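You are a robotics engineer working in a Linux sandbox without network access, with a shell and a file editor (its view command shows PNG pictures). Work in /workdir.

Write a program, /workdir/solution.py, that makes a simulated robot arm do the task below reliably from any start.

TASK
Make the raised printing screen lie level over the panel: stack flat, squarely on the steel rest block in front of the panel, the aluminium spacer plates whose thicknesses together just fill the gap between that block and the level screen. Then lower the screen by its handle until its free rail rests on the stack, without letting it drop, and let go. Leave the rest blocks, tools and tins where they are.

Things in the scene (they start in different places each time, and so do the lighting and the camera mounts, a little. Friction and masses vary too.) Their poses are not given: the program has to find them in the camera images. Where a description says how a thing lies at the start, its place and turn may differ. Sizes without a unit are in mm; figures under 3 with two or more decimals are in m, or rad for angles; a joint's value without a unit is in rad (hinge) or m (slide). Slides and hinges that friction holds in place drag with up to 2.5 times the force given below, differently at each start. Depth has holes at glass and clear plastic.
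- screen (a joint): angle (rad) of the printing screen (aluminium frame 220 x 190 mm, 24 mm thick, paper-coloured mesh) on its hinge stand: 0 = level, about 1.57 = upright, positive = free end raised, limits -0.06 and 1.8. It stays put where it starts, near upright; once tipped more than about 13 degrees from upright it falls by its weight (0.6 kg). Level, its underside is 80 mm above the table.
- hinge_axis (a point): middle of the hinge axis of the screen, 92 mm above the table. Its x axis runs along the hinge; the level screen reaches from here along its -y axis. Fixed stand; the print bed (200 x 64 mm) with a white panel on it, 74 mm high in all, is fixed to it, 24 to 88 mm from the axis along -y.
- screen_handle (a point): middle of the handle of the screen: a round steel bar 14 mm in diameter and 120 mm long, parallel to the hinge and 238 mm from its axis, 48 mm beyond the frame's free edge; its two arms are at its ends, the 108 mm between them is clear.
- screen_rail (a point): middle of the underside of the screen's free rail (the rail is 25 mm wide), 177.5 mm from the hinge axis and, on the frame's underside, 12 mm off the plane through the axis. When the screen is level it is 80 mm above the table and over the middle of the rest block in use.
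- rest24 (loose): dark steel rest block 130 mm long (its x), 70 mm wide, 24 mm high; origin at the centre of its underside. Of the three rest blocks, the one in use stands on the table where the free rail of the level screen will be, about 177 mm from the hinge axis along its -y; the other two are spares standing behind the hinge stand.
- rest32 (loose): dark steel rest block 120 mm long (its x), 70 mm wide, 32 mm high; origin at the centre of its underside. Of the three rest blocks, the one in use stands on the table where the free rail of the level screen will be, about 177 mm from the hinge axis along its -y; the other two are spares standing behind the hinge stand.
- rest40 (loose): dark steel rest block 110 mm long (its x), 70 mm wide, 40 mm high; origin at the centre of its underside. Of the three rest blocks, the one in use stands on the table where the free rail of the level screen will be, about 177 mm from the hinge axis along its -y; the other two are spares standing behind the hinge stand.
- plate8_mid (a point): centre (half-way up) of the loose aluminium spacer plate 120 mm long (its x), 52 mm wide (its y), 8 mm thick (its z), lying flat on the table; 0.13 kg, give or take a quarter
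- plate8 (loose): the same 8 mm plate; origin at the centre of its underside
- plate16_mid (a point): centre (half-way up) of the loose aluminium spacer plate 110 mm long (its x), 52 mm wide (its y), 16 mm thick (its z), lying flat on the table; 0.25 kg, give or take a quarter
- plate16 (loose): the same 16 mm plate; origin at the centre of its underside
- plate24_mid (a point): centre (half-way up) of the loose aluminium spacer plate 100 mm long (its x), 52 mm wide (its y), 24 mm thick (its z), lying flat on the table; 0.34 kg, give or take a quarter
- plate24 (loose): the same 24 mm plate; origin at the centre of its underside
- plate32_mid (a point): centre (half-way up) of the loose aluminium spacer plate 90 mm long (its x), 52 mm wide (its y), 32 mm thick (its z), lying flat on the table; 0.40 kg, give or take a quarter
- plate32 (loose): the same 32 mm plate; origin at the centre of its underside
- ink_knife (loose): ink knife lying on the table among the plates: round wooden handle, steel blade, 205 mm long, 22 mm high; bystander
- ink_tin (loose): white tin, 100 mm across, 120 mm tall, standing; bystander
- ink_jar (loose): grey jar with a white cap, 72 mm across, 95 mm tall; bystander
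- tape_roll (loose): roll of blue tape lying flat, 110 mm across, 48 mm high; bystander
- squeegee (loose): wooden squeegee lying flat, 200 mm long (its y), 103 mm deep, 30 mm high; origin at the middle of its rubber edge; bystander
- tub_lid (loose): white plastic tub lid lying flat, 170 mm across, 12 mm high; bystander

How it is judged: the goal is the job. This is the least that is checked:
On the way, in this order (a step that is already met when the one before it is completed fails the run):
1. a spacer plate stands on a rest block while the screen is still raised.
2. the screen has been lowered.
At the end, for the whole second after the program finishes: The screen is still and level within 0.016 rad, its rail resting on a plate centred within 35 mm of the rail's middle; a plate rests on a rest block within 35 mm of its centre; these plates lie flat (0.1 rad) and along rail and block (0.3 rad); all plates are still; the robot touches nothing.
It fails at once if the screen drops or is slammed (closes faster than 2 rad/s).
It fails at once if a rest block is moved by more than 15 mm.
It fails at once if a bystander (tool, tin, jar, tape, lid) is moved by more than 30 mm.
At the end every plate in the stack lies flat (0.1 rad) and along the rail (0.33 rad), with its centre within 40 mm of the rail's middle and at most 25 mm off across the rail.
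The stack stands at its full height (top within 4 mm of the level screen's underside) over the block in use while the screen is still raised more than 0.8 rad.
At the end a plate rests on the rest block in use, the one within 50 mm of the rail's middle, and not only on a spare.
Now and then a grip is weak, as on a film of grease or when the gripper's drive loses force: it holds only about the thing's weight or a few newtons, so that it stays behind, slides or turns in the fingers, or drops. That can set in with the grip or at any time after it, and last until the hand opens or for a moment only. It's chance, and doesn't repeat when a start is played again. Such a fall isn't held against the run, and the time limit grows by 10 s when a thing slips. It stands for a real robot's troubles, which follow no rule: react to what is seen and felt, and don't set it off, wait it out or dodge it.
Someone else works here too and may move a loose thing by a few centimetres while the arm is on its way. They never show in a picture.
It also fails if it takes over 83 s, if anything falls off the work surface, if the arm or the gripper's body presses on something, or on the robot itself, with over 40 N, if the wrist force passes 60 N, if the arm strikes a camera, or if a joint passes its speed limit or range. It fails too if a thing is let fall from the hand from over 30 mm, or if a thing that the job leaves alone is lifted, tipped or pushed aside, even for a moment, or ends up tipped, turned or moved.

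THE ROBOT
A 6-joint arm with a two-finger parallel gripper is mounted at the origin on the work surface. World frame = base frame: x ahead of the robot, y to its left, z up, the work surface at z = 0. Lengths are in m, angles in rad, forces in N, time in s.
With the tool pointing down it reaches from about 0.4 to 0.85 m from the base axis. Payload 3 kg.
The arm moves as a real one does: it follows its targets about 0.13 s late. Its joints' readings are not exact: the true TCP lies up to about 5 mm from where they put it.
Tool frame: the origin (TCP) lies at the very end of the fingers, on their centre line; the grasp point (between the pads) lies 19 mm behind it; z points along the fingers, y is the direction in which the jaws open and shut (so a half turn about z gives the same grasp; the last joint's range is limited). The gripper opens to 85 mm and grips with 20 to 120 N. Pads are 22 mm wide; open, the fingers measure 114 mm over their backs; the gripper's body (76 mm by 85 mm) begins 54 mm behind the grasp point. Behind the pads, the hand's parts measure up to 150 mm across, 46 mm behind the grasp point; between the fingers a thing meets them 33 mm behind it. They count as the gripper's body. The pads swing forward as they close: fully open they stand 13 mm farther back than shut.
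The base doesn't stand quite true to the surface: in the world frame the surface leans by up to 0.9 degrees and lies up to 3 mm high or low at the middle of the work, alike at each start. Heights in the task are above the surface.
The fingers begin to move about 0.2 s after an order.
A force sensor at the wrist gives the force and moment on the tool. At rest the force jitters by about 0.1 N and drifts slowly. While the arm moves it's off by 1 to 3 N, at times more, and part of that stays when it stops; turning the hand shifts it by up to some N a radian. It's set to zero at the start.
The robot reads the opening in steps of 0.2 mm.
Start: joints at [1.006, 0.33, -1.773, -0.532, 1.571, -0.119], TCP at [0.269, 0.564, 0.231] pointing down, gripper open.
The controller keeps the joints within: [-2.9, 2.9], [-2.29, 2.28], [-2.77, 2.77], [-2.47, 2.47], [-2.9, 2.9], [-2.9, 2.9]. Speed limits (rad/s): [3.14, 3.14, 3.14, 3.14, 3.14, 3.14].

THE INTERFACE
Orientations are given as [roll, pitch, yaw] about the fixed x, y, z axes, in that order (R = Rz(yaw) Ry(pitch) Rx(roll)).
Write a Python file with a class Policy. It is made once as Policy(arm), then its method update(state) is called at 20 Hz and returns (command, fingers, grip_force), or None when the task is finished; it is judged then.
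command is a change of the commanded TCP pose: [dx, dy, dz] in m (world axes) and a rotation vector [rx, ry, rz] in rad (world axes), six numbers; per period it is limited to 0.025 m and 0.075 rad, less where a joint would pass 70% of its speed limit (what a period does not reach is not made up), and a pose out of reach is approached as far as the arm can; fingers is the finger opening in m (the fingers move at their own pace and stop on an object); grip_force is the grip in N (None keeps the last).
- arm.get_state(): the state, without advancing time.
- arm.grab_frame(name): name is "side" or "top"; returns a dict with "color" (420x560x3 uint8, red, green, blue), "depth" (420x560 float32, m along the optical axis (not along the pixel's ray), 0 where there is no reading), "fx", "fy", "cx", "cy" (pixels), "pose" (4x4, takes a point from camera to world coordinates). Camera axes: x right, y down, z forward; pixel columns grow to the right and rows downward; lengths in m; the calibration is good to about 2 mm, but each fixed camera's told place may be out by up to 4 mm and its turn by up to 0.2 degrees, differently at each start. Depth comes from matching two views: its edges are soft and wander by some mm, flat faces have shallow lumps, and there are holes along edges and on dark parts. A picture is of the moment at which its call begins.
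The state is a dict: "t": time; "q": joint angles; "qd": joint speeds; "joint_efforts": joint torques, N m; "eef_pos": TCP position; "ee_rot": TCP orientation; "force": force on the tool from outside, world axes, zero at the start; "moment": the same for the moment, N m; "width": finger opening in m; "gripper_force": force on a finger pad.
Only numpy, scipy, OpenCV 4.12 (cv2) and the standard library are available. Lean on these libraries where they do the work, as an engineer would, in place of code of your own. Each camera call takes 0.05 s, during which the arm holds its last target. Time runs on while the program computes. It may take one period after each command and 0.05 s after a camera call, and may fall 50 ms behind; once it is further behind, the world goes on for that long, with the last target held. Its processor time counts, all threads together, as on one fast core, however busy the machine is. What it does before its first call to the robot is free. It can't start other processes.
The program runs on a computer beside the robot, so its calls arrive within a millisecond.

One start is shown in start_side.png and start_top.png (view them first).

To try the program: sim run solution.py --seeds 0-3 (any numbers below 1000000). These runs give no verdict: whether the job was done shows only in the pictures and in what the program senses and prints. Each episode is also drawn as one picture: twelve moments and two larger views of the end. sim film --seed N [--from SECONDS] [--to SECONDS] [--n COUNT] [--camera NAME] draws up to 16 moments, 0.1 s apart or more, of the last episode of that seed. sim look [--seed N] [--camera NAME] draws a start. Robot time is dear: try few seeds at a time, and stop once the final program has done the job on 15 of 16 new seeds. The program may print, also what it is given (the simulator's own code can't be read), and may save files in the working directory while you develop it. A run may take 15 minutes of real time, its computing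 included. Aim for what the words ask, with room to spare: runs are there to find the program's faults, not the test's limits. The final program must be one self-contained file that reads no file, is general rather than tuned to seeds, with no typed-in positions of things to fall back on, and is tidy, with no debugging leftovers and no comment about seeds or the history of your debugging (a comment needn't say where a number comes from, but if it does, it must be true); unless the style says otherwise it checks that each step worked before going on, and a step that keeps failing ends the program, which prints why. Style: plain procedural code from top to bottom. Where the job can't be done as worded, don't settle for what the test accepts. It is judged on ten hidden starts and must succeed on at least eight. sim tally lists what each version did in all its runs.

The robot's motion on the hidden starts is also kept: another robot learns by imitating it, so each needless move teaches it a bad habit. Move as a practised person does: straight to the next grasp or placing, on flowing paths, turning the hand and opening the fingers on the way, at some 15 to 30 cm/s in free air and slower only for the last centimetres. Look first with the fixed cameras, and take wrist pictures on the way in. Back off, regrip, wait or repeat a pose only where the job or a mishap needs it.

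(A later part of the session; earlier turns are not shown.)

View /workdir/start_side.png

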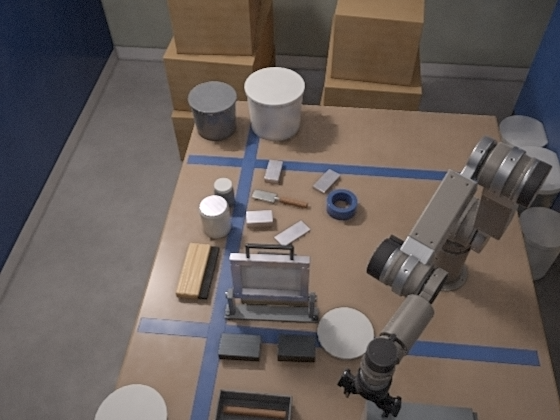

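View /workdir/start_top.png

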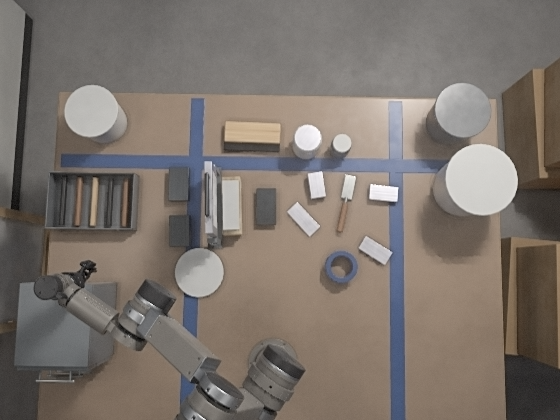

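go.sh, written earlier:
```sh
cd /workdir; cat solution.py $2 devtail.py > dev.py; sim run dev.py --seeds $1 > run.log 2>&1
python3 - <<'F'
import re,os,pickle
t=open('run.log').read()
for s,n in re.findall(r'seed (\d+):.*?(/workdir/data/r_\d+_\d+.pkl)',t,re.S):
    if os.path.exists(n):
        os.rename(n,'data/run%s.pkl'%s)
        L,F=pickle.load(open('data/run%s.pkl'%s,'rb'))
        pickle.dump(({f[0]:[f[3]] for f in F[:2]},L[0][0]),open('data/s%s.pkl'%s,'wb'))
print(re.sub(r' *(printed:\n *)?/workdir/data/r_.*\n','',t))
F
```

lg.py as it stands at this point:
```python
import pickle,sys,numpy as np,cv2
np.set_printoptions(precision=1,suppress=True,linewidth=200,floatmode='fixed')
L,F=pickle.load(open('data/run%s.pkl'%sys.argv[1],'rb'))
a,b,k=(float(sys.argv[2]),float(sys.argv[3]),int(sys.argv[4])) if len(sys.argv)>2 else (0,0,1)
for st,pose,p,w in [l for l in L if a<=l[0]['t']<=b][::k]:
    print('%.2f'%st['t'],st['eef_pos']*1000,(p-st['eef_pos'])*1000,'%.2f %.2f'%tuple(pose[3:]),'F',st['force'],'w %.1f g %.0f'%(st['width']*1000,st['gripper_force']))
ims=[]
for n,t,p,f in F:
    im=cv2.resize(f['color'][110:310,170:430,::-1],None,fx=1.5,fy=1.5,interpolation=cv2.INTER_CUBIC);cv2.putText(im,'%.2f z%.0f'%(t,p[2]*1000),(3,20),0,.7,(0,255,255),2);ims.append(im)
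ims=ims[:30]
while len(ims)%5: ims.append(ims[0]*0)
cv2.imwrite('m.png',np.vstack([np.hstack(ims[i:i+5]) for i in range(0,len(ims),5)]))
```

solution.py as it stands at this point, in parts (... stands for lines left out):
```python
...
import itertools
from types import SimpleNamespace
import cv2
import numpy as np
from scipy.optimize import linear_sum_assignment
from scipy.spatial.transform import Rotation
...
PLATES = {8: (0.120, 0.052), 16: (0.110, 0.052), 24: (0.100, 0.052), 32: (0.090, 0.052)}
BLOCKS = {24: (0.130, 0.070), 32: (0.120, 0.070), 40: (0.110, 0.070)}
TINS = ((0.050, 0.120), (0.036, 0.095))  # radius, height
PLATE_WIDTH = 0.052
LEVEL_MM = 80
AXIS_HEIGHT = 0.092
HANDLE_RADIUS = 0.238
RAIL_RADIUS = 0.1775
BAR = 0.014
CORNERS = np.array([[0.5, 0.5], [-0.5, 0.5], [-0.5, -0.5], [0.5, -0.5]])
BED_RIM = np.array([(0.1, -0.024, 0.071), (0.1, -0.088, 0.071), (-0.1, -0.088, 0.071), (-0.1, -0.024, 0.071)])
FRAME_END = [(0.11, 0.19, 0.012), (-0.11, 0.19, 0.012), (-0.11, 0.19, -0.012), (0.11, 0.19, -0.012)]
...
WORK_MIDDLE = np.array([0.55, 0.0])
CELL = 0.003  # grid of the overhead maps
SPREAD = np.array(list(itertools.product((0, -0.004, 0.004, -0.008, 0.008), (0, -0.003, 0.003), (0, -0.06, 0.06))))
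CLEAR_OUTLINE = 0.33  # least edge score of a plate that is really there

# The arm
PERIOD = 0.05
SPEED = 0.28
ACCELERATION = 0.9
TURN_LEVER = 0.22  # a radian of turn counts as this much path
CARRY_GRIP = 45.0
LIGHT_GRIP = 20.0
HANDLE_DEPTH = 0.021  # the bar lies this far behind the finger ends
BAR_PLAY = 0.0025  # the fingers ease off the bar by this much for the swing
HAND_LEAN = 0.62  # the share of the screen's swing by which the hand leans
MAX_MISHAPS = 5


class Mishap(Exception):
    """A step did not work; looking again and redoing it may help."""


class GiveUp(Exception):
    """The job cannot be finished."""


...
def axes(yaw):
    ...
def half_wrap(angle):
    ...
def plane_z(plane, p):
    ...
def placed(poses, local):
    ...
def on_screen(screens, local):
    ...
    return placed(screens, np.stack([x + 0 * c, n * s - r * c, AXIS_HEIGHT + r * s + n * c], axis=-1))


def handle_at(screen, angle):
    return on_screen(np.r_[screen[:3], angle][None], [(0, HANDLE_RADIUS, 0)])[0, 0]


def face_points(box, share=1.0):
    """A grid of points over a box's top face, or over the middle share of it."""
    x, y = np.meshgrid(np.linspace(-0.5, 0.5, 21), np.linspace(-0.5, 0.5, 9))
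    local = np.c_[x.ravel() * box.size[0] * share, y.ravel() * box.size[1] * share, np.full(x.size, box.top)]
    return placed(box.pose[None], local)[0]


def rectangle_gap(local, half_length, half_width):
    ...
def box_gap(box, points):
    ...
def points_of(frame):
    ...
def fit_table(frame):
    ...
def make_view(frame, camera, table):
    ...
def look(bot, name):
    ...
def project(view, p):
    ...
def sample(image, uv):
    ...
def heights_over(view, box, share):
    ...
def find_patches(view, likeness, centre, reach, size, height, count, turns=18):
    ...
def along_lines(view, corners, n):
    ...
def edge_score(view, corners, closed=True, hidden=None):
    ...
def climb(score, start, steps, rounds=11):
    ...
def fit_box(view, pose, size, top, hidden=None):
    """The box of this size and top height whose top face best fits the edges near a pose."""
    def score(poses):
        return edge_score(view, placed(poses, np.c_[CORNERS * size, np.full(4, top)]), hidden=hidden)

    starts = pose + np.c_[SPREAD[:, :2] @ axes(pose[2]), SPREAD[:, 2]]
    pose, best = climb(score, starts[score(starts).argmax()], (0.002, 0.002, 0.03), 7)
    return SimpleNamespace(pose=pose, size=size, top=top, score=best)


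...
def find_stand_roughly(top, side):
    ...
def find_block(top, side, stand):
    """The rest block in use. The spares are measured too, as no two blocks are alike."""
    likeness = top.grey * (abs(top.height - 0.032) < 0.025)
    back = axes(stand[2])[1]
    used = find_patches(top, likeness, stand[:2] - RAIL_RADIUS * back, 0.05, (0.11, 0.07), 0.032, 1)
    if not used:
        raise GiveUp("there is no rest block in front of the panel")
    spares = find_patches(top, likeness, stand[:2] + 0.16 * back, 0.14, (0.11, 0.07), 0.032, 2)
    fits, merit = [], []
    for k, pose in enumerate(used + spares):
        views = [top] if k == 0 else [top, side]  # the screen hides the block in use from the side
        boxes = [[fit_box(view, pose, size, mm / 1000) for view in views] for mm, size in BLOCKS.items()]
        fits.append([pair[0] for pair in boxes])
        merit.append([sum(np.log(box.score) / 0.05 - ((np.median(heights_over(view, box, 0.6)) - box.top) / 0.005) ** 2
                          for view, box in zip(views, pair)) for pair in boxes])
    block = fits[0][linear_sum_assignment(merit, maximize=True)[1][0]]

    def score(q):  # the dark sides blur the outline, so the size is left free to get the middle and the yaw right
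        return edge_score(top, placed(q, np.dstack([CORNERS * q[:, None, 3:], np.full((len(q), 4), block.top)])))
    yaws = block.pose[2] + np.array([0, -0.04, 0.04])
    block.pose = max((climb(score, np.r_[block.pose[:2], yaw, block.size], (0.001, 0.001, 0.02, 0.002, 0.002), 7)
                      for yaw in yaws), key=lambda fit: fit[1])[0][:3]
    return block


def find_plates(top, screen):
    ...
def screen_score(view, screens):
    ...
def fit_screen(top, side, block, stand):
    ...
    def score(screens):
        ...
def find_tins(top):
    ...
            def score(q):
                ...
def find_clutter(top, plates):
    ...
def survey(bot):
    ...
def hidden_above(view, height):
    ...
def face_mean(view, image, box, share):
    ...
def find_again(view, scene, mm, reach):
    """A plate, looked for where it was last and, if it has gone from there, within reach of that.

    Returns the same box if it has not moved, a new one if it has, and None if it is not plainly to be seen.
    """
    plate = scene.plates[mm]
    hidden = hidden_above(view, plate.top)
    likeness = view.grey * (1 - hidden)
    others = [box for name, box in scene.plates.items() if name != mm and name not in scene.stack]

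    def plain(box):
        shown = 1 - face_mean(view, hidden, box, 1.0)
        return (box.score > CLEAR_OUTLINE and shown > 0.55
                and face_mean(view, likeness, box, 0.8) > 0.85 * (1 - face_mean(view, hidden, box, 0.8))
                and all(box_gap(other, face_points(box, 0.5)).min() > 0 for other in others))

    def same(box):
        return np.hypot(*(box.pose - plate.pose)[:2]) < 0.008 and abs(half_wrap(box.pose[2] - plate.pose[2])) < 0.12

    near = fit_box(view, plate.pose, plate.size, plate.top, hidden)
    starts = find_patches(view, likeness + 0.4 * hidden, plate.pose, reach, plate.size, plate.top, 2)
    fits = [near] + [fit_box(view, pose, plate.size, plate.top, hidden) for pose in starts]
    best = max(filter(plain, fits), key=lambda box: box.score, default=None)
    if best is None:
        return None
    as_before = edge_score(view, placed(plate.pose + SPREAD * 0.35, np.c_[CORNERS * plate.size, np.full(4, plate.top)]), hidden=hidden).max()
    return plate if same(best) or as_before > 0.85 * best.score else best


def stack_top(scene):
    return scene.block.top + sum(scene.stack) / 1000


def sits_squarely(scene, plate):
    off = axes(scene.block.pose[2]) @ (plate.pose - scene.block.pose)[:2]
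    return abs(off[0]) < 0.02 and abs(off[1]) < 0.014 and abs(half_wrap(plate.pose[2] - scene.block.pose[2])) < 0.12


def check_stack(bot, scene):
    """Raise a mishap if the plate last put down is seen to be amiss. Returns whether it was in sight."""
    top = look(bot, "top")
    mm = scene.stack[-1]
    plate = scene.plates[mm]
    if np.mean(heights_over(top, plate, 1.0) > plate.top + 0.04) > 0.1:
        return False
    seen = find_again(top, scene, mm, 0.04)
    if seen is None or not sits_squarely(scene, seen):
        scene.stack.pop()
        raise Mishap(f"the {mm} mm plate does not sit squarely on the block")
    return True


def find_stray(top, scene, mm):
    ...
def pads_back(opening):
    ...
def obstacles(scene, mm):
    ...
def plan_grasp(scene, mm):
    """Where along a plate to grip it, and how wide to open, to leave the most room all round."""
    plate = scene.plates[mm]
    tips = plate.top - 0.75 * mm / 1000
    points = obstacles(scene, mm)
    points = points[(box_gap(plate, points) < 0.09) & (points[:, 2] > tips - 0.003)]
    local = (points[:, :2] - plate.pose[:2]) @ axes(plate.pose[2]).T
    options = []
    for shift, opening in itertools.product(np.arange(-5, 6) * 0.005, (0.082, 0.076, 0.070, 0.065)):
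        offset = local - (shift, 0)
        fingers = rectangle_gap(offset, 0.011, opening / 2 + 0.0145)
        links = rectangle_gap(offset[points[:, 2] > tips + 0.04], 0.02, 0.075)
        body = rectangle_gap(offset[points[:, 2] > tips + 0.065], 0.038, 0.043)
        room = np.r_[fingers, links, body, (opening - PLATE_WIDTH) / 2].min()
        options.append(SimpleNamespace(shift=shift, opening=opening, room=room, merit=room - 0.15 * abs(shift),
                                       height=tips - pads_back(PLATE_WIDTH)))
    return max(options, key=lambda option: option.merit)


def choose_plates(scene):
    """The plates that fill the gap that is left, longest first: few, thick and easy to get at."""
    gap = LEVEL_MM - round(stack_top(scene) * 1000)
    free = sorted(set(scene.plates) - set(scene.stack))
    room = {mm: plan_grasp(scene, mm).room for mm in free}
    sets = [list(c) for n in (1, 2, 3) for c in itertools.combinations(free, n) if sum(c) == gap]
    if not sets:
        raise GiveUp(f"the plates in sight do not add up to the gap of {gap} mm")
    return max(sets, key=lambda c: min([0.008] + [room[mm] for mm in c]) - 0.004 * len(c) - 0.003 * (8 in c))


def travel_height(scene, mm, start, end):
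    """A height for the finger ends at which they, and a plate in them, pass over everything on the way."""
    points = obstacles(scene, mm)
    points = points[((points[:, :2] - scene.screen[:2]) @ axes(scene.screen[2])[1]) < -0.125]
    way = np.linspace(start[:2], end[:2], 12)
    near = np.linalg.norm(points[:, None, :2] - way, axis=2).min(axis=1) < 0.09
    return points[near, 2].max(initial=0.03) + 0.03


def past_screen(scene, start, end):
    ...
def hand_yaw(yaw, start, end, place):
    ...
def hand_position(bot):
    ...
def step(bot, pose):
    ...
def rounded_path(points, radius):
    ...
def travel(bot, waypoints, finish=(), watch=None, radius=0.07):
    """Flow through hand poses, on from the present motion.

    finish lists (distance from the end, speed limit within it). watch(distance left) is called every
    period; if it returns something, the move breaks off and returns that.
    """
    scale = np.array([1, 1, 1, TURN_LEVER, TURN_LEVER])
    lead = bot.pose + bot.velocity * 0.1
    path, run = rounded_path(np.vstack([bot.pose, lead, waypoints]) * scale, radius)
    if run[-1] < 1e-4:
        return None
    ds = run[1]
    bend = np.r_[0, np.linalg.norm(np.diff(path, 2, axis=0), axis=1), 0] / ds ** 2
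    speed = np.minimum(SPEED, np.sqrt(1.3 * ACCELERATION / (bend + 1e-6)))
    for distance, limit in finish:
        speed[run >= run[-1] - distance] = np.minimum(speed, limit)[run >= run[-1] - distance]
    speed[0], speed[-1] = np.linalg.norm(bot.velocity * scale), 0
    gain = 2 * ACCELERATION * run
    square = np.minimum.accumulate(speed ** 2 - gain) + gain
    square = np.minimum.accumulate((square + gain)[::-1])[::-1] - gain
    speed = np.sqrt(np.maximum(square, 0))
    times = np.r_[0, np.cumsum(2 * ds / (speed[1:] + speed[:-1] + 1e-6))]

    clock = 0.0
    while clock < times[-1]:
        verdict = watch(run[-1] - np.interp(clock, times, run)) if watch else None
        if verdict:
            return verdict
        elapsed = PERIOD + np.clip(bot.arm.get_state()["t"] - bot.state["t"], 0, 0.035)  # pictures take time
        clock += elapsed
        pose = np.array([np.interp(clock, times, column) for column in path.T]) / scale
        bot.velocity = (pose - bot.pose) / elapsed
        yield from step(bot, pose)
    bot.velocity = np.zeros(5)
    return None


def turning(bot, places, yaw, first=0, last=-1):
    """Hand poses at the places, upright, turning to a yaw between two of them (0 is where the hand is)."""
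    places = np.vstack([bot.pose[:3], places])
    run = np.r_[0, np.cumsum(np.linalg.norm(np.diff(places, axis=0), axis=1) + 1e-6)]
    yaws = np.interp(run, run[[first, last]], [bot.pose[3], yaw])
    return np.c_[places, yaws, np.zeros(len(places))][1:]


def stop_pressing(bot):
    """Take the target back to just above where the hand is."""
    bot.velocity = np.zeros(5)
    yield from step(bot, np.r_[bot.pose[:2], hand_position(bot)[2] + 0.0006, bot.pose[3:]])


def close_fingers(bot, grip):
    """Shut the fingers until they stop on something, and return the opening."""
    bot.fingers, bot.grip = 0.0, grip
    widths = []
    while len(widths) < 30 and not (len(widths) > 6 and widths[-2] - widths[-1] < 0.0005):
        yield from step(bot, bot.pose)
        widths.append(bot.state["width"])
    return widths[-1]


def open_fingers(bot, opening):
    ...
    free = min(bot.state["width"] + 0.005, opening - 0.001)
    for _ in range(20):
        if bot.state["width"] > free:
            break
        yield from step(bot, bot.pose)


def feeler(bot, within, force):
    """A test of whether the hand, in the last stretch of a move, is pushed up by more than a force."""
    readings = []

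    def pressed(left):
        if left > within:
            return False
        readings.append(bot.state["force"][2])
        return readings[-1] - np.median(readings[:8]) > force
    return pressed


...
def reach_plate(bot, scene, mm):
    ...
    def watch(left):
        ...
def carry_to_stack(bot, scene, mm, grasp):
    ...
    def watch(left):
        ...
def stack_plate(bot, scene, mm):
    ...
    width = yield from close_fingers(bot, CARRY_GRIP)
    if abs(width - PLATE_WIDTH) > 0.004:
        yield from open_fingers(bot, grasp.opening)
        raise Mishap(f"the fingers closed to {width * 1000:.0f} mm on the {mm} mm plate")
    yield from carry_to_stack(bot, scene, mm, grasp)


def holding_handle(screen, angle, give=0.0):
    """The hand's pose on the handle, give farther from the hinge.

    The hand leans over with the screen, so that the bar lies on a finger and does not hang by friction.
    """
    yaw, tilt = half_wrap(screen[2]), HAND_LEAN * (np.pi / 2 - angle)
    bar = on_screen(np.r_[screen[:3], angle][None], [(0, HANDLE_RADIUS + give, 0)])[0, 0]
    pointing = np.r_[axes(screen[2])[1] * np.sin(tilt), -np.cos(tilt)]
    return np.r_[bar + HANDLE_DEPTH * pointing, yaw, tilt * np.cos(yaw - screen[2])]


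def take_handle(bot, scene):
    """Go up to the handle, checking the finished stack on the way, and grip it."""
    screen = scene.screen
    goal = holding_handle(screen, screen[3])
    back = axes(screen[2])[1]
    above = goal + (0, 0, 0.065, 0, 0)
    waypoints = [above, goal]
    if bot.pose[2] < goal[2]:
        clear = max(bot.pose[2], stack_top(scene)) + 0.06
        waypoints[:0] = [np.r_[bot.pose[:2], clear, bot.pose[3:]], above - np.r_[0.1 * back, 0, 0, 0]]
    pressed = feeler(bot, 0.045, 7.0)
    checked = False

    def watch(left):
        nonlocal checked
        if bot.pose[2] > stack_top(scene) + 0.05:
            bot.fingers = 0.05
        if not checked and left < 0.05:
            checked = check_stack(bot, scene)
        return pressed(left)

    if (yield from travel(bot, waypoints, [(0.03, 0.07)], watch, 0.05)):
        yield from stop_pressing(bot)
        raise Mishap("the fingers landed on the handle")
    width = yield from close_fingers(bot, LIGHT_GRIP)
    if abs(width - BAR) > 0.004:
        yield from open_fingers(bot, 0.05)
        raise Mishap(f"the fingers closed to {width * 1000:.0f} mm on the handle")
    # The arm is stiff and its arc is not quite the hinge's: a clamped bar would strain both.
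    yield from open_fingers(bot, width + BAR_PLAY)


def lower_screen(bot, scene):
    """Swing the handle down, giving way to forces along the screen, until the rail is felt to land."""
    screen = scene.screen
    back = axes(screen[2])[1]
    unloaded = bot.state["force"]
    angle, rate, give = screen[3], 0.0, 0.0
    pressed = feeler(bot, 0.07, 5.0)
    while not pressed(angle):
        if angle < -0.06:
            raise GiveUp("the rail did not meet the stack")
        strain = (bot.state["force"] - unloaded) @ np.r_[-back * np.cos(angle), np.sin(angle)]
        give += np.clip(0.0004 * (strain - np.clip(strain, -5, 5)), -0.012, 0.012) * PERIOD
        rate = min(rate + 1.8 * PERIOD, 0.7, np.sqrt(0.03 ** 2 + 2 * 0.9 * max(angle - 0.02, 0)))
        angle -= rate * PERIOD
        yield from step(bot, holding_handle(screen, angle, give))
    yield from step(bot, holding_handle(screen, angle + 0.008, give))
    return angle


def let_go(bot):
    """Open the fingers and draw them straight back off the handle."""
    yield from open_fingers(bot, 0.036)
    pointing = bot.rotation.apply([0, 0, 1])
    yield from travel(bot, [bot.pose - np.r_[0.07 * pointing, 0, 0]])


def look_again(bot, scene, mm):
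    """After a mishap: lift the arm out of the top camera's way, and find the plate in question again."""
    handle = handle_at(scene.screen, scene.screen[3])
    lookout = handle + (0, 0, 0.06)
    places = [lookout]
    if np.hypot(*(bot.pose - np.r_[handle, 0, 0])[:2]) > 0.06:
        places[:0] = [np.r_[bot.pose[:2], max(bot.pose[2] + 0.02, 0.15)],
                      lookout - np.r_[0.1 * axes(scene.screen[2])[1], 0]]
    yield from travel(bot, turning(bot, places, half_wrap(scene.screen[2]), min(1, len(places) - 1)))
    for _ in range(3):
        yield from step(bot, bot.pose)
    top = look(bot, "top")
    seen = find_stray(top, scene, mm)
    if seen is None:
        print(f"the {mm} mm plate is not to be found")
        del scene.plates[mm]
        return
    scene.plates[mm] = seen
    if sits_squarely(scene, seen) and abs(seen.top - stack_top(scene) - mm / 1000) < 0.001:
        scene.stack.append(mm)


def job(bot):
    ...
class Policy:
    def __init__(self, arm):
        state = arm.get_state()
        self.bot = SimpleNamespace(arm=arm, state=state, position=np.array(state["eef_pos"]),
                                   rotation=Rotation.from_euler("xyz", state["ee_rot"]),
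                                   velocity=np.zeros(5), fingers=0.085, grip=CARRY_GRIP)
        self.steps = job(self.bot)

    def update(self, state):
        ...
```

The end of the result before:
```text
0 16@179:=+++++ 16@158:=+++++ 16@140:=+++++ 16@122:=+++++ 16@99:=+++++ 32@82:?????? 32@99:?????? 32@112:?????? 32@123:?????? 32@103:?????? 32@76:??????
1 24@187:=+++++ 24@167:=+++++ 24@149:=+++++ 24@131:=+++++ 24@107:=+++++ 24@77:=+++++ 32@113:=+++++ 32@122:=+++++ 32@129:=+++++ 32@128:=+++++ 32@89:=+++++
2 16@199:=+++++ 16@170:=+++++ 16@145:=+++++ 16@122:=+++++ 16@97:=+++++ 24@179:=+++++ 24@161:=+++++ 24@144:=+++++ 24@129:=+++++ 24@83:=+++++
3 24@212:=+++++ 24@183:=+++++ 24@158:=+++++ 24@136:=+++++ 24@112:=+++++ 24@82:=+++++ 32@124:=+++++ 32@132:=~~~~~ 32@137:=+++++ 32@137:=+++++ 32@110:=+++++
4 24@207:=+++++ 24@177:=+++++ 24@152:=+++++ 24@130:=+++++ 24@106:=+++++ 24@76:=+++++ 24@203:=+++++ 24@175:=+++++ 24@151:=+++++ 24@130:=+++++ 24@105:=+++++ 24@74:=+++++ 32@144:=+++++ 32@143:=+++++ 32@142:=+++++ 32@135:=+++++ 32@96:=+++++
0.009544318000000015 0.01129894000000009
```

```bash
cd /workdir; cat > ed.py <<'E'
s=open('solution.py').read()
def rep(a,b):
    global s
    assert s.count(a)>=1,a
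    s=s.replace(a,b)
def block(start,end,new):
    global s
    a=s.index(start);b=s.index(end,a);s=s[:a]+new+s[b:]
def save(): open('solution.py','w').write(s)
E
python3 - <<'E'
from ed import *
rep("""    as_before = edge_score(view, placed(plate.pose + SPREAD * 0.35, np.c_[CORNERS * plate.size, np.full(4, plate.top)]), hidden=hidden).max()
""","""    as_before = edge_score(view, outlines(plate.pose + 0.35 * SPREAD, plate.size, plate.top), hidden=hidden).max()
""")
rep("placed(poses, np.c_[CORNERS * size, np.full(4, top)])","outlines(poses, size, top)")
rep("placed(q, np.dstack([CORNERS * q[:, None, 3:], np.full((len(q), 4), block.top)]))","outlines(q, q[:, None, 3:], block.top)")
rep("def face_points(",'''def outlines(poses, size, top):
    """The corners of a box's top face at each of several poses."""
    corners = CORNERS * size
    return placed(poses, np.insert(corners, 2, top, axis=-1))


def face_points(''')
block("def check_stack","# ------",'''def follow_plates(view, scene, names):
    """Update these loose plates from a picture. Returns those that are in sight, and those that have moved."""
    found = {mm: find_again(view, scene, mm, 0.065) for mm in names}
    seen = [mm for mm in names if found[mm]]
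    moved = [mm for mm in seen if found[mm] is not scene.plates[mm]]
    for mm in moved:
        print(f"the {mm} mm plate has moved")
        scene.plates[mm] = found[mm]
    return seen, moved


def loose_plates(scene):
    return sorted(set(scene.plates) - set(scene.stack))


def check_stack(top, scene):
    """Raise a mishap if the plate last put down is in sight and is amiss."""
    mm = scene.stack[-1]
    plate = scene.plates[mm]
    if face_mean(top, hidden_above(top, plate.top + 0.02), plate, 1.0) < 0.15:
        seen = find_again(top, scene, mm, 0.04)
        if seen is None or not sits_squarely(scene, seen):
            scene.stack.pop()
            raise Mishap(mm, f"the {mm} mm plate does not sit squarely on the block")


def find_stray(top, scene, mm):
    """A plate that may have fallen: anywhere about, and perhaps on top of something."""
    size, thickness, block = PLATES[mm], mm / 1000, scene.block
    stacked = stack_top(scene) + thickness
    others = [scene.plates[name] for name in loose_plates(scene) if name != mm]
    likeness = top.grey * (top.height < 0.11)
    lighter = likeness * (top.light > 1.3 * block.light)
    starts = [(pose, thickness) for pose in find_patches(top, likeness, scene.plates[mm].pose, 0.2, size, thickness, 8)]
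    starts += [(pose, stacked) for pose in find_patches(top, lighter, block.pose, 0.1, size, stacked, 2)]
    fits = []
    for pose, guess in starts:
        rough = fit_box(top, pose, size, guess)
        height = np.median(heights_over(top, rough, 0.6))
        if box_gap(block, rough.pose) < 0 and height > stacked - 0.008:
            height = stacked
        elif height < thickness + 0.008:
            height = thickness
        elif height > 0.11:
            continue
        place = top.eye[:2] + (rough.pose[:2] - top.eye[:2]) * (top.eye[2] - height) / (top.eye[2] - guess)
        fits.append(fit_box(top, np.r_[place, rough.pose[2]], size, height))
    below = [(box, box.top) for box in others] + [(block, stack_top(scene))]
    fits = [fit for fit in fits if fit.score > 0.85 * CLEAR_OUTLINE and in_front(scene, fit.pose) > 0.1
            and all(box_gap(box, fit.pose) > 0 or fit.top > level + 0.006 for box, level in below)]
    return max(fits, key=lambda fit: fit.score, default=None)


''')
rep("def stack_top(",'''def in_front(scene, points):
    """How far points lie from the hinge, on the side where the screen comes down."""
    return (scene.screen[:2] - points[..., :2]) @ axes(scene.screen[2])[1]


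def stack_top(''')
rep("points[((points[:, :2] - scene.screen[:2]) @ axes(scene.screen[2])[1]) < -0.125]","points[in_front(scene, points) > 0.125]")
rep("""fit[1])[0][:3]
    return block""","""fit[1])[0][:3]
    block.light = face_mean(top, top.light, block, 0.8)
    return block""")
rep('''    """A step did not work; looking again and redoing it may help."""''','''    """A step did not work; looking again and redoing it may help. Holds the plate in doubt, and why."""''')
rep("free = sorted(set(scene.plates) - set(scene.stack))","free = loose_plates(scene)")
rep("""    for shift, opening in itertools.product(np.arange(-5, 6) * 0.005, (0.082, 0.076, 0.070, 0.065)):""",
"""    steps = int((plate.size[0] / 2 - 0.014) / 0.004)
    for shift, opening in itertools.product(np.arange(-steps, steps + 1) * 0.004, (0.082, 0.076, 0.070, 0.065)):""")
rep("""        options.append(SimpleNamespace(shift=shift, opening=opening, room=room, merit=room - 0.15 * abs(shift),
                                       height=tips - pads_back(PLATE_WIDTH)))
    return max(options, key=lambda option: option.merit)""","""        options.append(SimpleNamespace(shift=shift, opening=opening, room=room, height=tips - pads_back(PLATE_WIDTH)))
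    return max(options, key=lambda option: min(option.room, 0.01) + 0.1 * option.room - 0.15 * abs(option.shift))""")
rep("CARRY_GRIP = 45.0\nLIGHT_GRIP = 20.0\n","PLATE_GRIP = 28.0  # light enough for a plate that meets something early to give in the fingers\nHANDLE_GRIP = 20.0\n")
rep("close_fingers(bot, LIGHT_GRIP)","close_fingers(bot, HANDLE_GRIP)")
rep("grip=CARRY_GRIP","grip=PLATE_GRIP")
block("def stop_pressing","def close_fingers",'''def halt(bot, lift):
    """Stop at once: take the target back to a little above where the hand is."""
    bot.velocity = np.zeros(5)
    yield from step(bot, np.r_[bot.pose[:2], hand_position(bot)[2] + lift, bot.pose[3:]])


''')
block("def feeler","def holding_handle",'''def feeler(bot, within):
    """A gauge of how hard the hand is pushed up, zeroed as it enters the last stretch of a move."""
    readings = []

    def push(left):
        if left > within:
            return 0.0
        readings.append(bot.state["force"][2])
        return readings[-1] - np.median(readings[:8])
    return push


# ---------------------------------------------------------------- the steps of the job

def reach_plate(bot, scene, mm):
    """Bring the open fingers down round a plate, following it if it is moved meanwhile."""
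    looks = [(0.17, "side"), (0.11, "side"), (0.08, "top"), (0.05, "side")]  # (way left, camera)

    def watch(left):
        if push(left) > 7:
            return "blocked"
        if hand_position(bot)[2] > plate.top + 0.03:
            bot.fingers = grasp.opening
        if not looks or left > looks[0][0]:
            return None
        camera = looks.pop(0)[1]
        view = look(bot, camera)
        if camera == "top" and scene.stack:
            check_stack(view, scene)
        near = [name for name in loose_plates(scene) if box_gap(scene.plates[name], plate.pose) < 0.11]
        seen, moved = follow_plates(view, scene, near)
        if mm not in seen and camera == "side" and left > 0.13:
            looks.insert(0, (left - 0.02, "top"))
        return "moved" if mm in moved or (moved and plan_grasp(scene, mm) != grasp) else None

    verdict = "moved"
    while verdict == "moved":
        plate, grasp = scene.plates[mm], plan_grasp(scene, mm)
        if grasp.room < -0.002:
            raise Mishap(mm, f"there is no room for the fingers beside the {mm} mm plate")
        spot = plate.pose[:2] + grasp.shift * axes(plate.pose[2])[0]
        yaw = hand_yaw(plate.pose[2], bot.pose[3], half_wrap(scene.block.pose[2]), spot)
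        places = past_screen(scene, bot.pose, spot)
        height = travel_height(scene, mm, spot if places else bot.pose, spot)
        far = np.hypot(*(bot.pose[:2] - spot)) > 0.075
        hover = max(height, plate.top + 0.1)
        if not far:
            hover = np.clip(bot.pose[2], plate.top + 0.035, hover)
        rise = far and bot.pose[2] < height + 0.02
        if rise:
            places = [np.r_[bot.pose[:2], height + 0.02]] + places
        places += [np.r_[spot, hover], np.r_[spot, grasp.height]]
        beside = max(plate.top + 0.004 - grasp.height - pads_back(grasp.opening), 0.004)
        push = feeler(bot, beside + 0.02)
        verdict = yield from travel(bot, turning(bot, places, yaw, int(rise), -2), [(beside, 0.03)], watch, 0.05)
    if verdict == "blocked":
        yield from halt(bot, 0.004)
        raise Mishap(mm, f"the fingers landed on something at the {mm} mm plate")
    return grasp


def grip_plate(bot, mm, grasp):
    """Close on the plate, the more firmly the farther from its middle."""
    width = yield from close_fingers(bot, PLATE_GRIP + 700 * abs(grasp.shift))
    if abs(width - PLATE_WIDTH) > 0.004:
        yield from open_fingers(bot, grasp.opening)
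        raise Mishap(mm, f"the fingers closed to {width * 1000:.0f} mm on the {mm} mm plate")


def set_on_stack(bot, scene, mm, grasp):
    """Carry the gripped plate to the block, set it down by feel and let go."""
    plate, block = scene.plates[mm], scene.block
    yaw = half_wrap(block.pose[2])
    spot = block.pose[:2] + axes(yaw).T @ axes(bot.pose[3]) @ (bot.pose[:2] - plate.pose[:2])
    above_underside = grasp.height - (plate.top - mm / 1000)
    down = stack_top(scene) + above_underside
    height = max(travel_height(scene, mm, bot.pose, spot), stack_top(scene) + 0.03) + above_underside + 0.015
    places = [np.r_[bot.pose[:2], height], np.r_[spot, height], np.r_[spot, down - 0.005]]
    push = feeler(bot, 0.04)
    held = bot.state["width"]

    def watch(left):
        if bot.state["width"] < held - 0.004:
            return "lost"
        # A plate that has turned in the fingers touches early, and a firmer push lays it flat.
        return "down" if push(left) > (7 if left < 0.007 else 16) else None

    verdict = yield from travel(bot, turning(bot, places, yaw, 1, -2), [(0.022, 0.03), (0.006, 0.008)], watch, 0.04)
    if verdict == "lost":
        if np.hypot(*(hand_position(bot)[:2] - plate.pose[:2])) > abs(grasp.shift) + 0.02:
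            plate.pose, plate.top = np.r_[hand_position(bot)[:2], bot.pose[3]], mm / 1000
            plate.fell = True
        if bot.velocity[2] < 0:
            yield from halt(bot, 0.004)
        bot.fingers = grasp.opening
        raise Mishap(mm, f"the {mm} mm plate slipped out of the fingers")
    miss = hand_position(bot)[2] - down
    yield from halt(bot, 0.0006)
    plate.pose, plate.top = block.pose.copy(), stack_top(scene) + mm / 1000
    if verdict == "down":
        scene.stack.append(mm)
    if stack_top(scene) < (LEVEL_MM - 1) / 1000:
        bot.fingers = 0.072
        yield from step(bot, bot.pose)
        follow_plates(look(bot, "top"), scene, [name for name in loose_plates(scene) if name != mm])
    yield from open_fingers(bot, 0.072)
    if verdict is None:
        raise Mishap(mm, f"the {mm} mm plate met nothing where the stack should be")
    print(f"the {mm} mm plate is down, {miss * 1000:+.1f} mm from the height expected")


''')
block("    pressed = feeler(bot, 0.045","    width = yield from close_fingers(bot, HANDLE",'''    push = feeler(bot, 0.045)
    checked = False

    def watch(left):
        nonlocal checked
        if bot.pose[2] > stack_top(scene) + 0.05:
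            bot.fingers = 0.05
        if not checked and left < 0.06:
            checked = True
            check_stack(look(bot, "top"), scene)
        return push(left) > 7

    if (yield from travel(bot, waypoints, [(0.03, 0.07)], watch, 0.05)):
        yield from halt(bot, 0.004)
        raise Mishap(None, "the fingers landed on the handle")
''')
rep('raise Mishap(f"the fingers closed to {width * 1000:.0f} mm on the handle")','raise Mishap(None, f"the fingers closed to {width * 1000:.0f} mm on the handle")')
rep("""    pressed = feeler(bot, 0.07, 5.0)
    while not pressed(angle):""","""    push = feeler(bot, 0.07)
    while push(angle) < 6:""")
rep("max(angle - 0.02, 0)","max(angle - 0.008, 0)")
rep("angle < -0.06:","angle < -0.07:")
rep("""angle + 0.008, give))
    return angle""","""angle + 0.008, give))
    return angle + (BAR_PLAY / 2 + 0.002) / HANDLE_RADIUS  # the target runs ahead by the play and the arm's lag""")
block("def look_again","class Policy",'''def glance_again(bot, scene, mm):
    """After a failed pick: lift the hand off the plate and look from the side. True if it is lying there."""
    plate = scene.plates[mm]
    if plate.top > (mm + 1) / 1000 or plate.fell or np.hypot(*(bot.pose[:2] - plate.pose[:2])) > 0.07:
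        return False
    yield from travel(bot, turning(bot, [np.r_[bot.pose[:2], plate.top + 0.095]], bot.pose[3]))
    return bool(follow_plates(look(bot, "side"), scene, [mm])[0])


def look_again(bot, scene, mm):
    """Lift the arm out of the top camera's way, and find again the plate in doubt, or else the screen."""
    handle = handle_at(scene.screen, scene.screen[3])
    lookout = np.r_[handle[:2] + (0.0 if mm else 0.15) * axes(scene.screen[2])[1], handle[2] + 0.06]
    places = [np.r_[bot.pose[:2], max(bot.pose[2] + 0.02, 0.15)], lookout]
    if bot.pose[2] < handle[2] - 0.05:
        places.insert(1, lookout - np.r_[0.1 * axes(scene.screen[2])[1], 0])
    elif bot.pose[2] < lookout[2]:
        places[0][2] = lookout[2]
    yield from travel(bot, turning(bot, places, half_wrap(scene.screen[2]), 1))
    top = look(bot, "top")
    if mm is None:
        scene.screen = fit_screen(top, look(bot, "side"), scene.block, scene.screen)
        return
    follow_plates(top, scene, [name for name in loose_plates(scene) if name != mm])
    seen = find_stray(top, scene, mm)
    if seen is None:
        print(f"the {mm} mm plate is not to be found")
        del scene.plates[mm]
    else:
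        scene.plates[mm] = seen
        if sits_squarely(scene, seen) and abs(seen.top - stack_top(scene) - mm / 1000) < 0.001:
            scene.stack.append(mm)
    scene.clutter = find_clutter(top, scene.plates)


def job(bot):
    scene = survey(bot)
    bot.pose = np.r_[hand_position(bot), bot.state["ee_rot"][2], 0.0]
    print(f"the rest block is {scene.block.top * 1000:.0f} mm high: stacking plates {choose_plates(scene)}")

    doubted = []
    while True:
        try:
            while stack_top(scene) < (LEVEL_MM - 1) / 1000:
                mm = choose_plates(scene)[0]
                grasp = yield from reach_plate(bot, scene, mm)
                yield from grip_plate(bot, mm, grasp)
                yield from set_on_stack(bot, scene, mm, grasp)
            yield from take_handle(bot, scene)
            break
        except Mishap as mishap:
            mm, reason = mishap.args
            print(reason)
            if len(doubted) == MAX_MISHAPS:
                raise GiveUp("too many steps have failed")
            if mm is None or mm in doubted or not (yield from glance_again(bot, scene, mm)):
                yield from look_again(bot, scene, mm)
            doubted.append(mm)

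    angle = yield from lower_screen(bot, scene)
    yield from let_go(bot)
    if abs(angle) > 0.03:
        raise GiveUp(f"the screen came to rest at {angle:.3f} rad, which is not level")
    print(f"done: the rail rests on the stack, the screen at about {angle:.3f} rad")


''')
rep("top=top, score=best)","top=top, score=best, fell=False)")
save()
E
python3 t4.py 6 10 18 28 37 3| cut -c1-20,110-; bash go.sh 5-8
```

```text
6 0.32s 40 [16, 24] 0.039 [1.6 4.3] 8:0.46/0/82/15 16:0.51/0/82/15 24:0.50/0/82/15 32:0.53/0/82/-7
10 0.31s 40 [8, 32] 030 [-0.9  7.2] 8:0.49/0/82/15 16:0.58/0/82/15 24:0.53/-36/82/-2 32:0.62/0/82/15
18 0.30s 32 [16, 32]25 [-0.5  6.2] 8:0.46/0/82/15 16:0.54/-32/82/12 24:0.51/0/82/15 32:0.58/-28/82/8
28 0.30s 40 [16, 24]009 [ 1.8 -2.7] 8:0.49/0/82/15 16:0.58/-20/82/8 24:0.52/0/82/15 32:0.62/0/82/15
37 0.29s 32 [16, 32]] 8:0.47/0/82/15 16:0.58/-40/82/-1 24:0.57/0/82/11 32:0.51/0/82/15
3 0.28s 24 [24, 32] .002 [-0.5  0.2] 8:0.42/-40/82/12 16:0.50/0/82/14 24:0.51/0/82/15 32:0.58/0/82/15
seed 5: ran (28.02 s, 0.37 s of it while the program computed)
  peaks (forces smoothed over 0.04 s; joint_speed as a share of its limit): {'wrist_N': 23.68, 'joint_speed': 0.32}
    [0.00] the rest block is 32 mm high: stacking plates [16, 32]
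    [10.67] the 16 mm plate is down, -0.7 mm from the height expected
    [19.17] the 32 mm plate is down, -0.8 mm from the height expected
    [26.72] done: the rail rests on the stack, the screen at about 0.018 rad
seed 6: ran (27.28 s, 0.38 s of it while the program computed)
  peaks (forces smoothed over 0.04 s; joint_speed as a share of its limit): {'wrist_N': 11.23, 'joint_speed': 0.35}
    [0.00] the rest block is 40 mm high: stacking plates [16, 24]
    [10.88] the 16 mm plate is down, +1.2 mm from the height expected
    [18.23] the 24 mm plate is down, +0.2 mm from the height expected
    [25.98] done: the rail rests on the stack, the screen at about 0.008 rad
seed 7: ran (27.17 s, 0.37 s of it while the program computed)
  peaks (forces smoothed over 0.04 s; joint_speed as a share of its limit): {'wrist_N': 11.8, 'joint_speed': 0.36}
    [0.00] the rest block is 40 mm high: stacking plates [16, 24]
    [10.47] the 16 mm plate is down, -0.1 mm from the height expected
    [17.92] the 24 mm plate is down, -0.3 mm from the height expected
    [25.87] done: the rail rests on the stack, the screen at about 0.002 rad
seed 8: ran (26.55 s, 0.35 s of it while the program computed)
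  peaks (forces smoothed over 0.04 s; joint_speed as a share of its limit): {'wrist_N': 29.93, 'joint_speed': 0.38}; upsets: ['plate8 was moved 16 mm at 10.2 s']
    [0.00] the rest block is 40 mm high: stacking plates [16, 24]
    [8.75] the 16 mm plate is down, +0.4 mm from the height expected
    [17.85] the 24 mm plate is down, +0.9 mm from the height expected
    [25.25] done: the rail rests on the stack, the screen at about 0.015 rad
seed 5 drawn, picture: /workdir/pics/film_30_5.png
seed 6 drawn, picture: /workdir/pics/film_30_6.png
seed 7 drawn, picture: /workdir/pics/film_30_7.png
seed 8 drawn, picture: /workdir/pics/film_30_8.png
4 run
```

```bash
cd /workdir; cat > pl.py <<'E'
import pickle,sys,numpy as np,cv2
rows=[];st=[]
for s in sys.argv[1:]:
    L,F=pickle.load(open('data/run%s.pkl'%s,'rb'))
    t=np.array([l[0]['t'] for l in L]);p=np.array([l[0]['eef_pos'] for l in L]);f=np.array([np.linalg.norm(l[0]['force']) for l in L]);w=np.array([l[0]['width'] for l in L])
    v=np.r_[0,np.linalg.norm(np.diff(p,axis=0),axis=1)/np.diff(t)]
    im=np.full((200,1500,3),255,'u1');k=1480/max(30,t[-1])
    for i in range(int(t[-1])+1): cv2.line(im,(int(i*k),0),(int(i*k),200),(230,)*3);cv2.putText(im,str(i),(int(i*k),10),0,.3,(0,0,0))
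    for y,c in ((v/.4,(255,0,0)),(f/60,(0,0,255)),(p[:,2]/.45,(0,150,0)),(w/.2,(150,150,150))): cv2.polylines(im,[np.c_[t*k,195-y*190].astype('i4')],False,c)
    cv2.putText(im,s,(5,40),0,.8,(0,0,0),2)
    fr=[x for x in F if x[0]=='top'][-1][3]
    z=[l for l in L if l[0]['t']<[x for x in F if x[0]=='top'][-1][1] and l[0]['eef_pos'][2]<.09][-1][0]['eef_pos']
    q=np.linalg.inv(fr['pose'])@np.r_[z[:2],.08,1];u,vv=int(q[0]/q[2]*fr['fx']+fr['cx']),int(q[1]/q[2]*fr['fy']+fr['cy'])
    rows.append(np.hstack([im,cv2.resize(fr['color'][vv-33:vv+33,u-50:u+50,::-1],(300,200),interpolation=cv2.INTER_CUBIC)]))
cv2.imwrite('m.png',np.vstack(rows))
E
python3 pl.py 5 6 7 8
```

View /workdir/m.png

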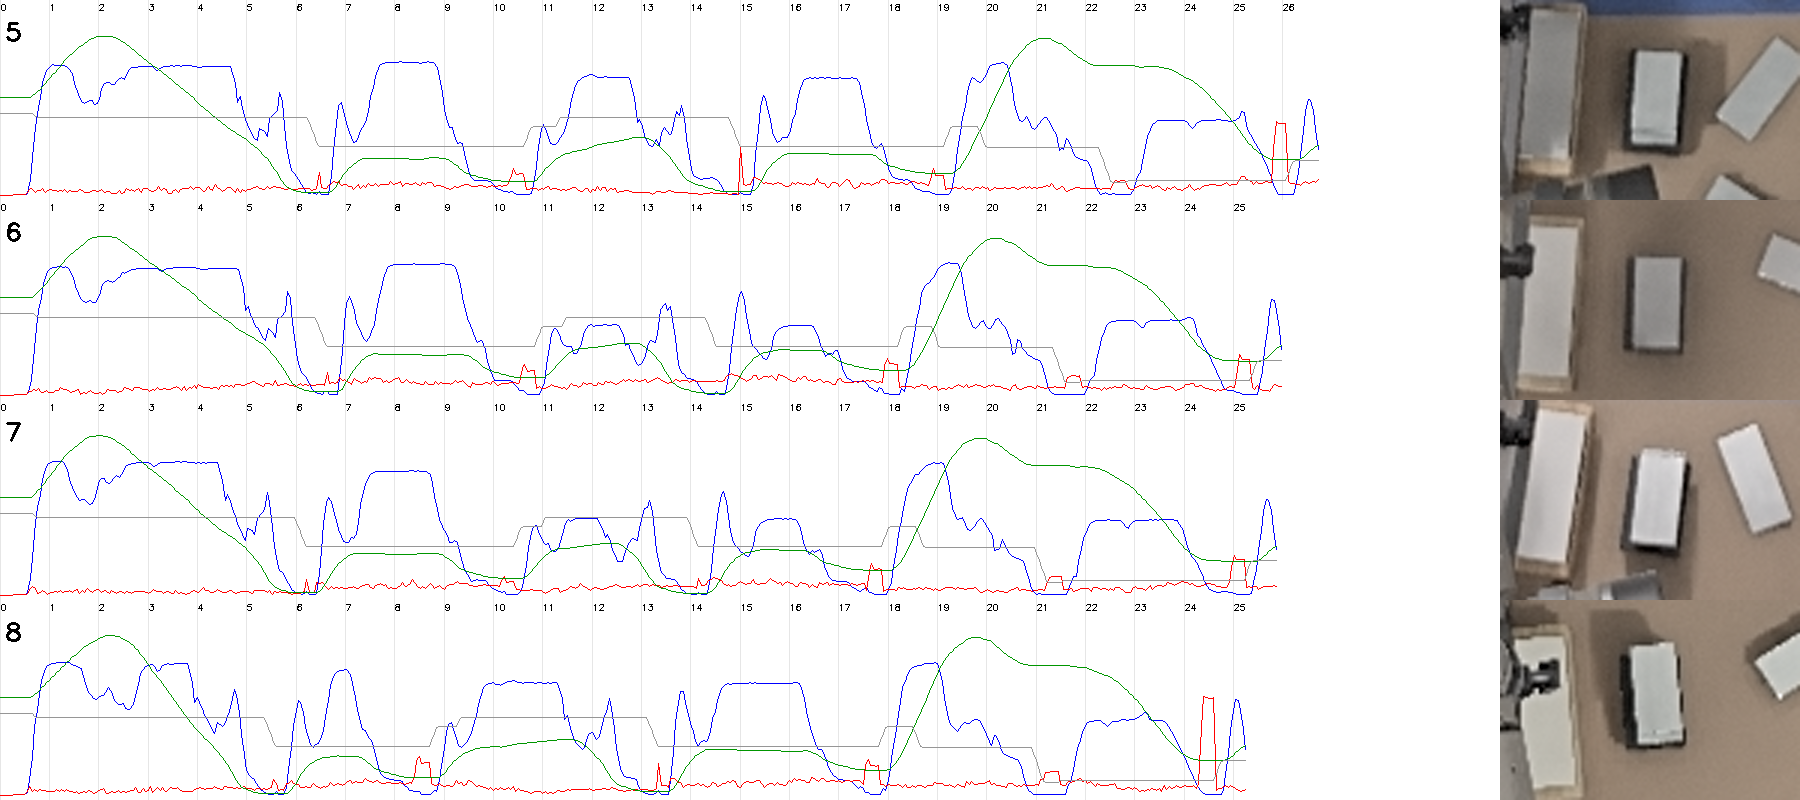

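```bash
cd /workdir; python3 - <<'E'
from ed import *
rep("ACCELERATION = 0.9\n","ACCELERATION = 0.7\nCORNERING = 1.7  # acceleration allowed across the path\n")
rep("1.3 * ACCELERATION","CORNERING")
rep("[(beside, 0.03)]","[(0.12, 0.18), (beside, 0.03)]")
rep("max(angle - 0.008, 0)","max(angle - 0.02, 0)")
rep("angle + 0.008, give","angle + 0.009, give")
rep("abs(angle) > 0.03:","abs(angle) > 0.035:")
rep("""        speed[run >= run[-1] - distance] = np.minimum(speed, limit)[run >= run[-1] - distance]
""","""        speed = np.where(run >= run[-1] - distance, np.minimum(speed, limit), speed)
""")
save()
E
cat > force8.py <<'E'

_cp=choose_plates
def choose_plates(scene):
    gap=LEVEL_MM-round(stack_top(scene)*1000)
    return {40:[8,32],48:[8,16,24],56:[8,16,32]}[gap] if not scene.stack else _cp(scene)
E
bash go.sh 18; bash go.sh 37; bash go.sh 2 force8.py;  bash go.sh 8 force8.py; python3 pl.py 18 37 2 8
```

View /workdir/m.png

```text
seed 18: ran (29.02 s, 0.38 s of it while the program computed)
  peaks (forces smoothed over 0.04 s; joint_speed as a share of its limit): {'wrist_N': 10.64, 'joint_speed': 0.4}; upsets: ['plate8 was moved 35 mm at 4.1 s']
    [0.00] the rest block is 32 mm high: stacking plates [16, 32]
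    [4.22] the 8 mm plate has moved
    [10.53] the 16 mm plate is down, +0.6 mm from the height expected
    [19.12] the 32 mm plate is down, +0.0 mm from the height expected
    [27.73] done: the rail rests on the stack, the screen at about -0.004 rad
seed 18 drawn, picture: /workdir/pics/film_31_18.png
1 run

seed 37: ran (28.5 s, 0.35 s of it while the program computed)
  peaks (forces smoothed over 0.04 s; joint_speed as a share of its limit): {'wrist_N': 10.11, 'joint_speed': 0.43}
    [0.00] the rest block is 32 mm high: stacking plates [16, 32]
    [10.85] the 16 mm plate is down, +0.1 mm from the height expected
    [19.00] the 32 mm plate is down, +0.2 mm from the height expected
    [27.20] done: the rail rests on the stack, the screen at about 0.007 rad
seed 37 drawn, picture: /workdir/pics/film_32_37.png
1 run

seed 2: ran (27.72 s, 0.27 s of it while the program computed)
  peaks (forces smoothed over 0.04 s; joint_speed as a share of its limit): {'wrist_N': 14.88, 'joint_speed': 0.3}; upsets: ['plate8 was moved 19 mm at 3.7 s']
    [0.00] the rest block is 40 mm high: stacking plates [8, 32]
    [4.02] the 8 mm plate has moved
    [8.82] the 8 mm plate is down, -0.4 mm from the height expected
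    [17.77] the 32 mm plate is down, -1.5 mm from the height expected
    [26.42] done: the rail rests on the stack, the screen at about -0.012 rad
seed 2 drawn, picture: /workdir/pics/film_33_2.png
1 run

seed 8: ran (24.8 s, 0.25 s of it while the program computed)
  peaks (forces smoothed over 0.04 s; joint_speed as a share of its limit): {'wrist_N': 18.6, 'joint_speed': 0.36}; upsets: ['plate8 was moved 16 mm at 3.8 s']
    [0.00] the rest block is 40 mm high: stacking plates [8, 32]
    [3.85] the 8 mm plate has moved
    [8.95] the 8 mm plate is down, -1.5 mm from the height expected
    [15.85] the 32 mm plate is down, +0.5 mm from the height expected
    [23.50] done: the rail rests on the stack, the screen at about 0.017 rad
seed 8 drawn, picture: /workdir/pics/film_34_8.png
1 run
```

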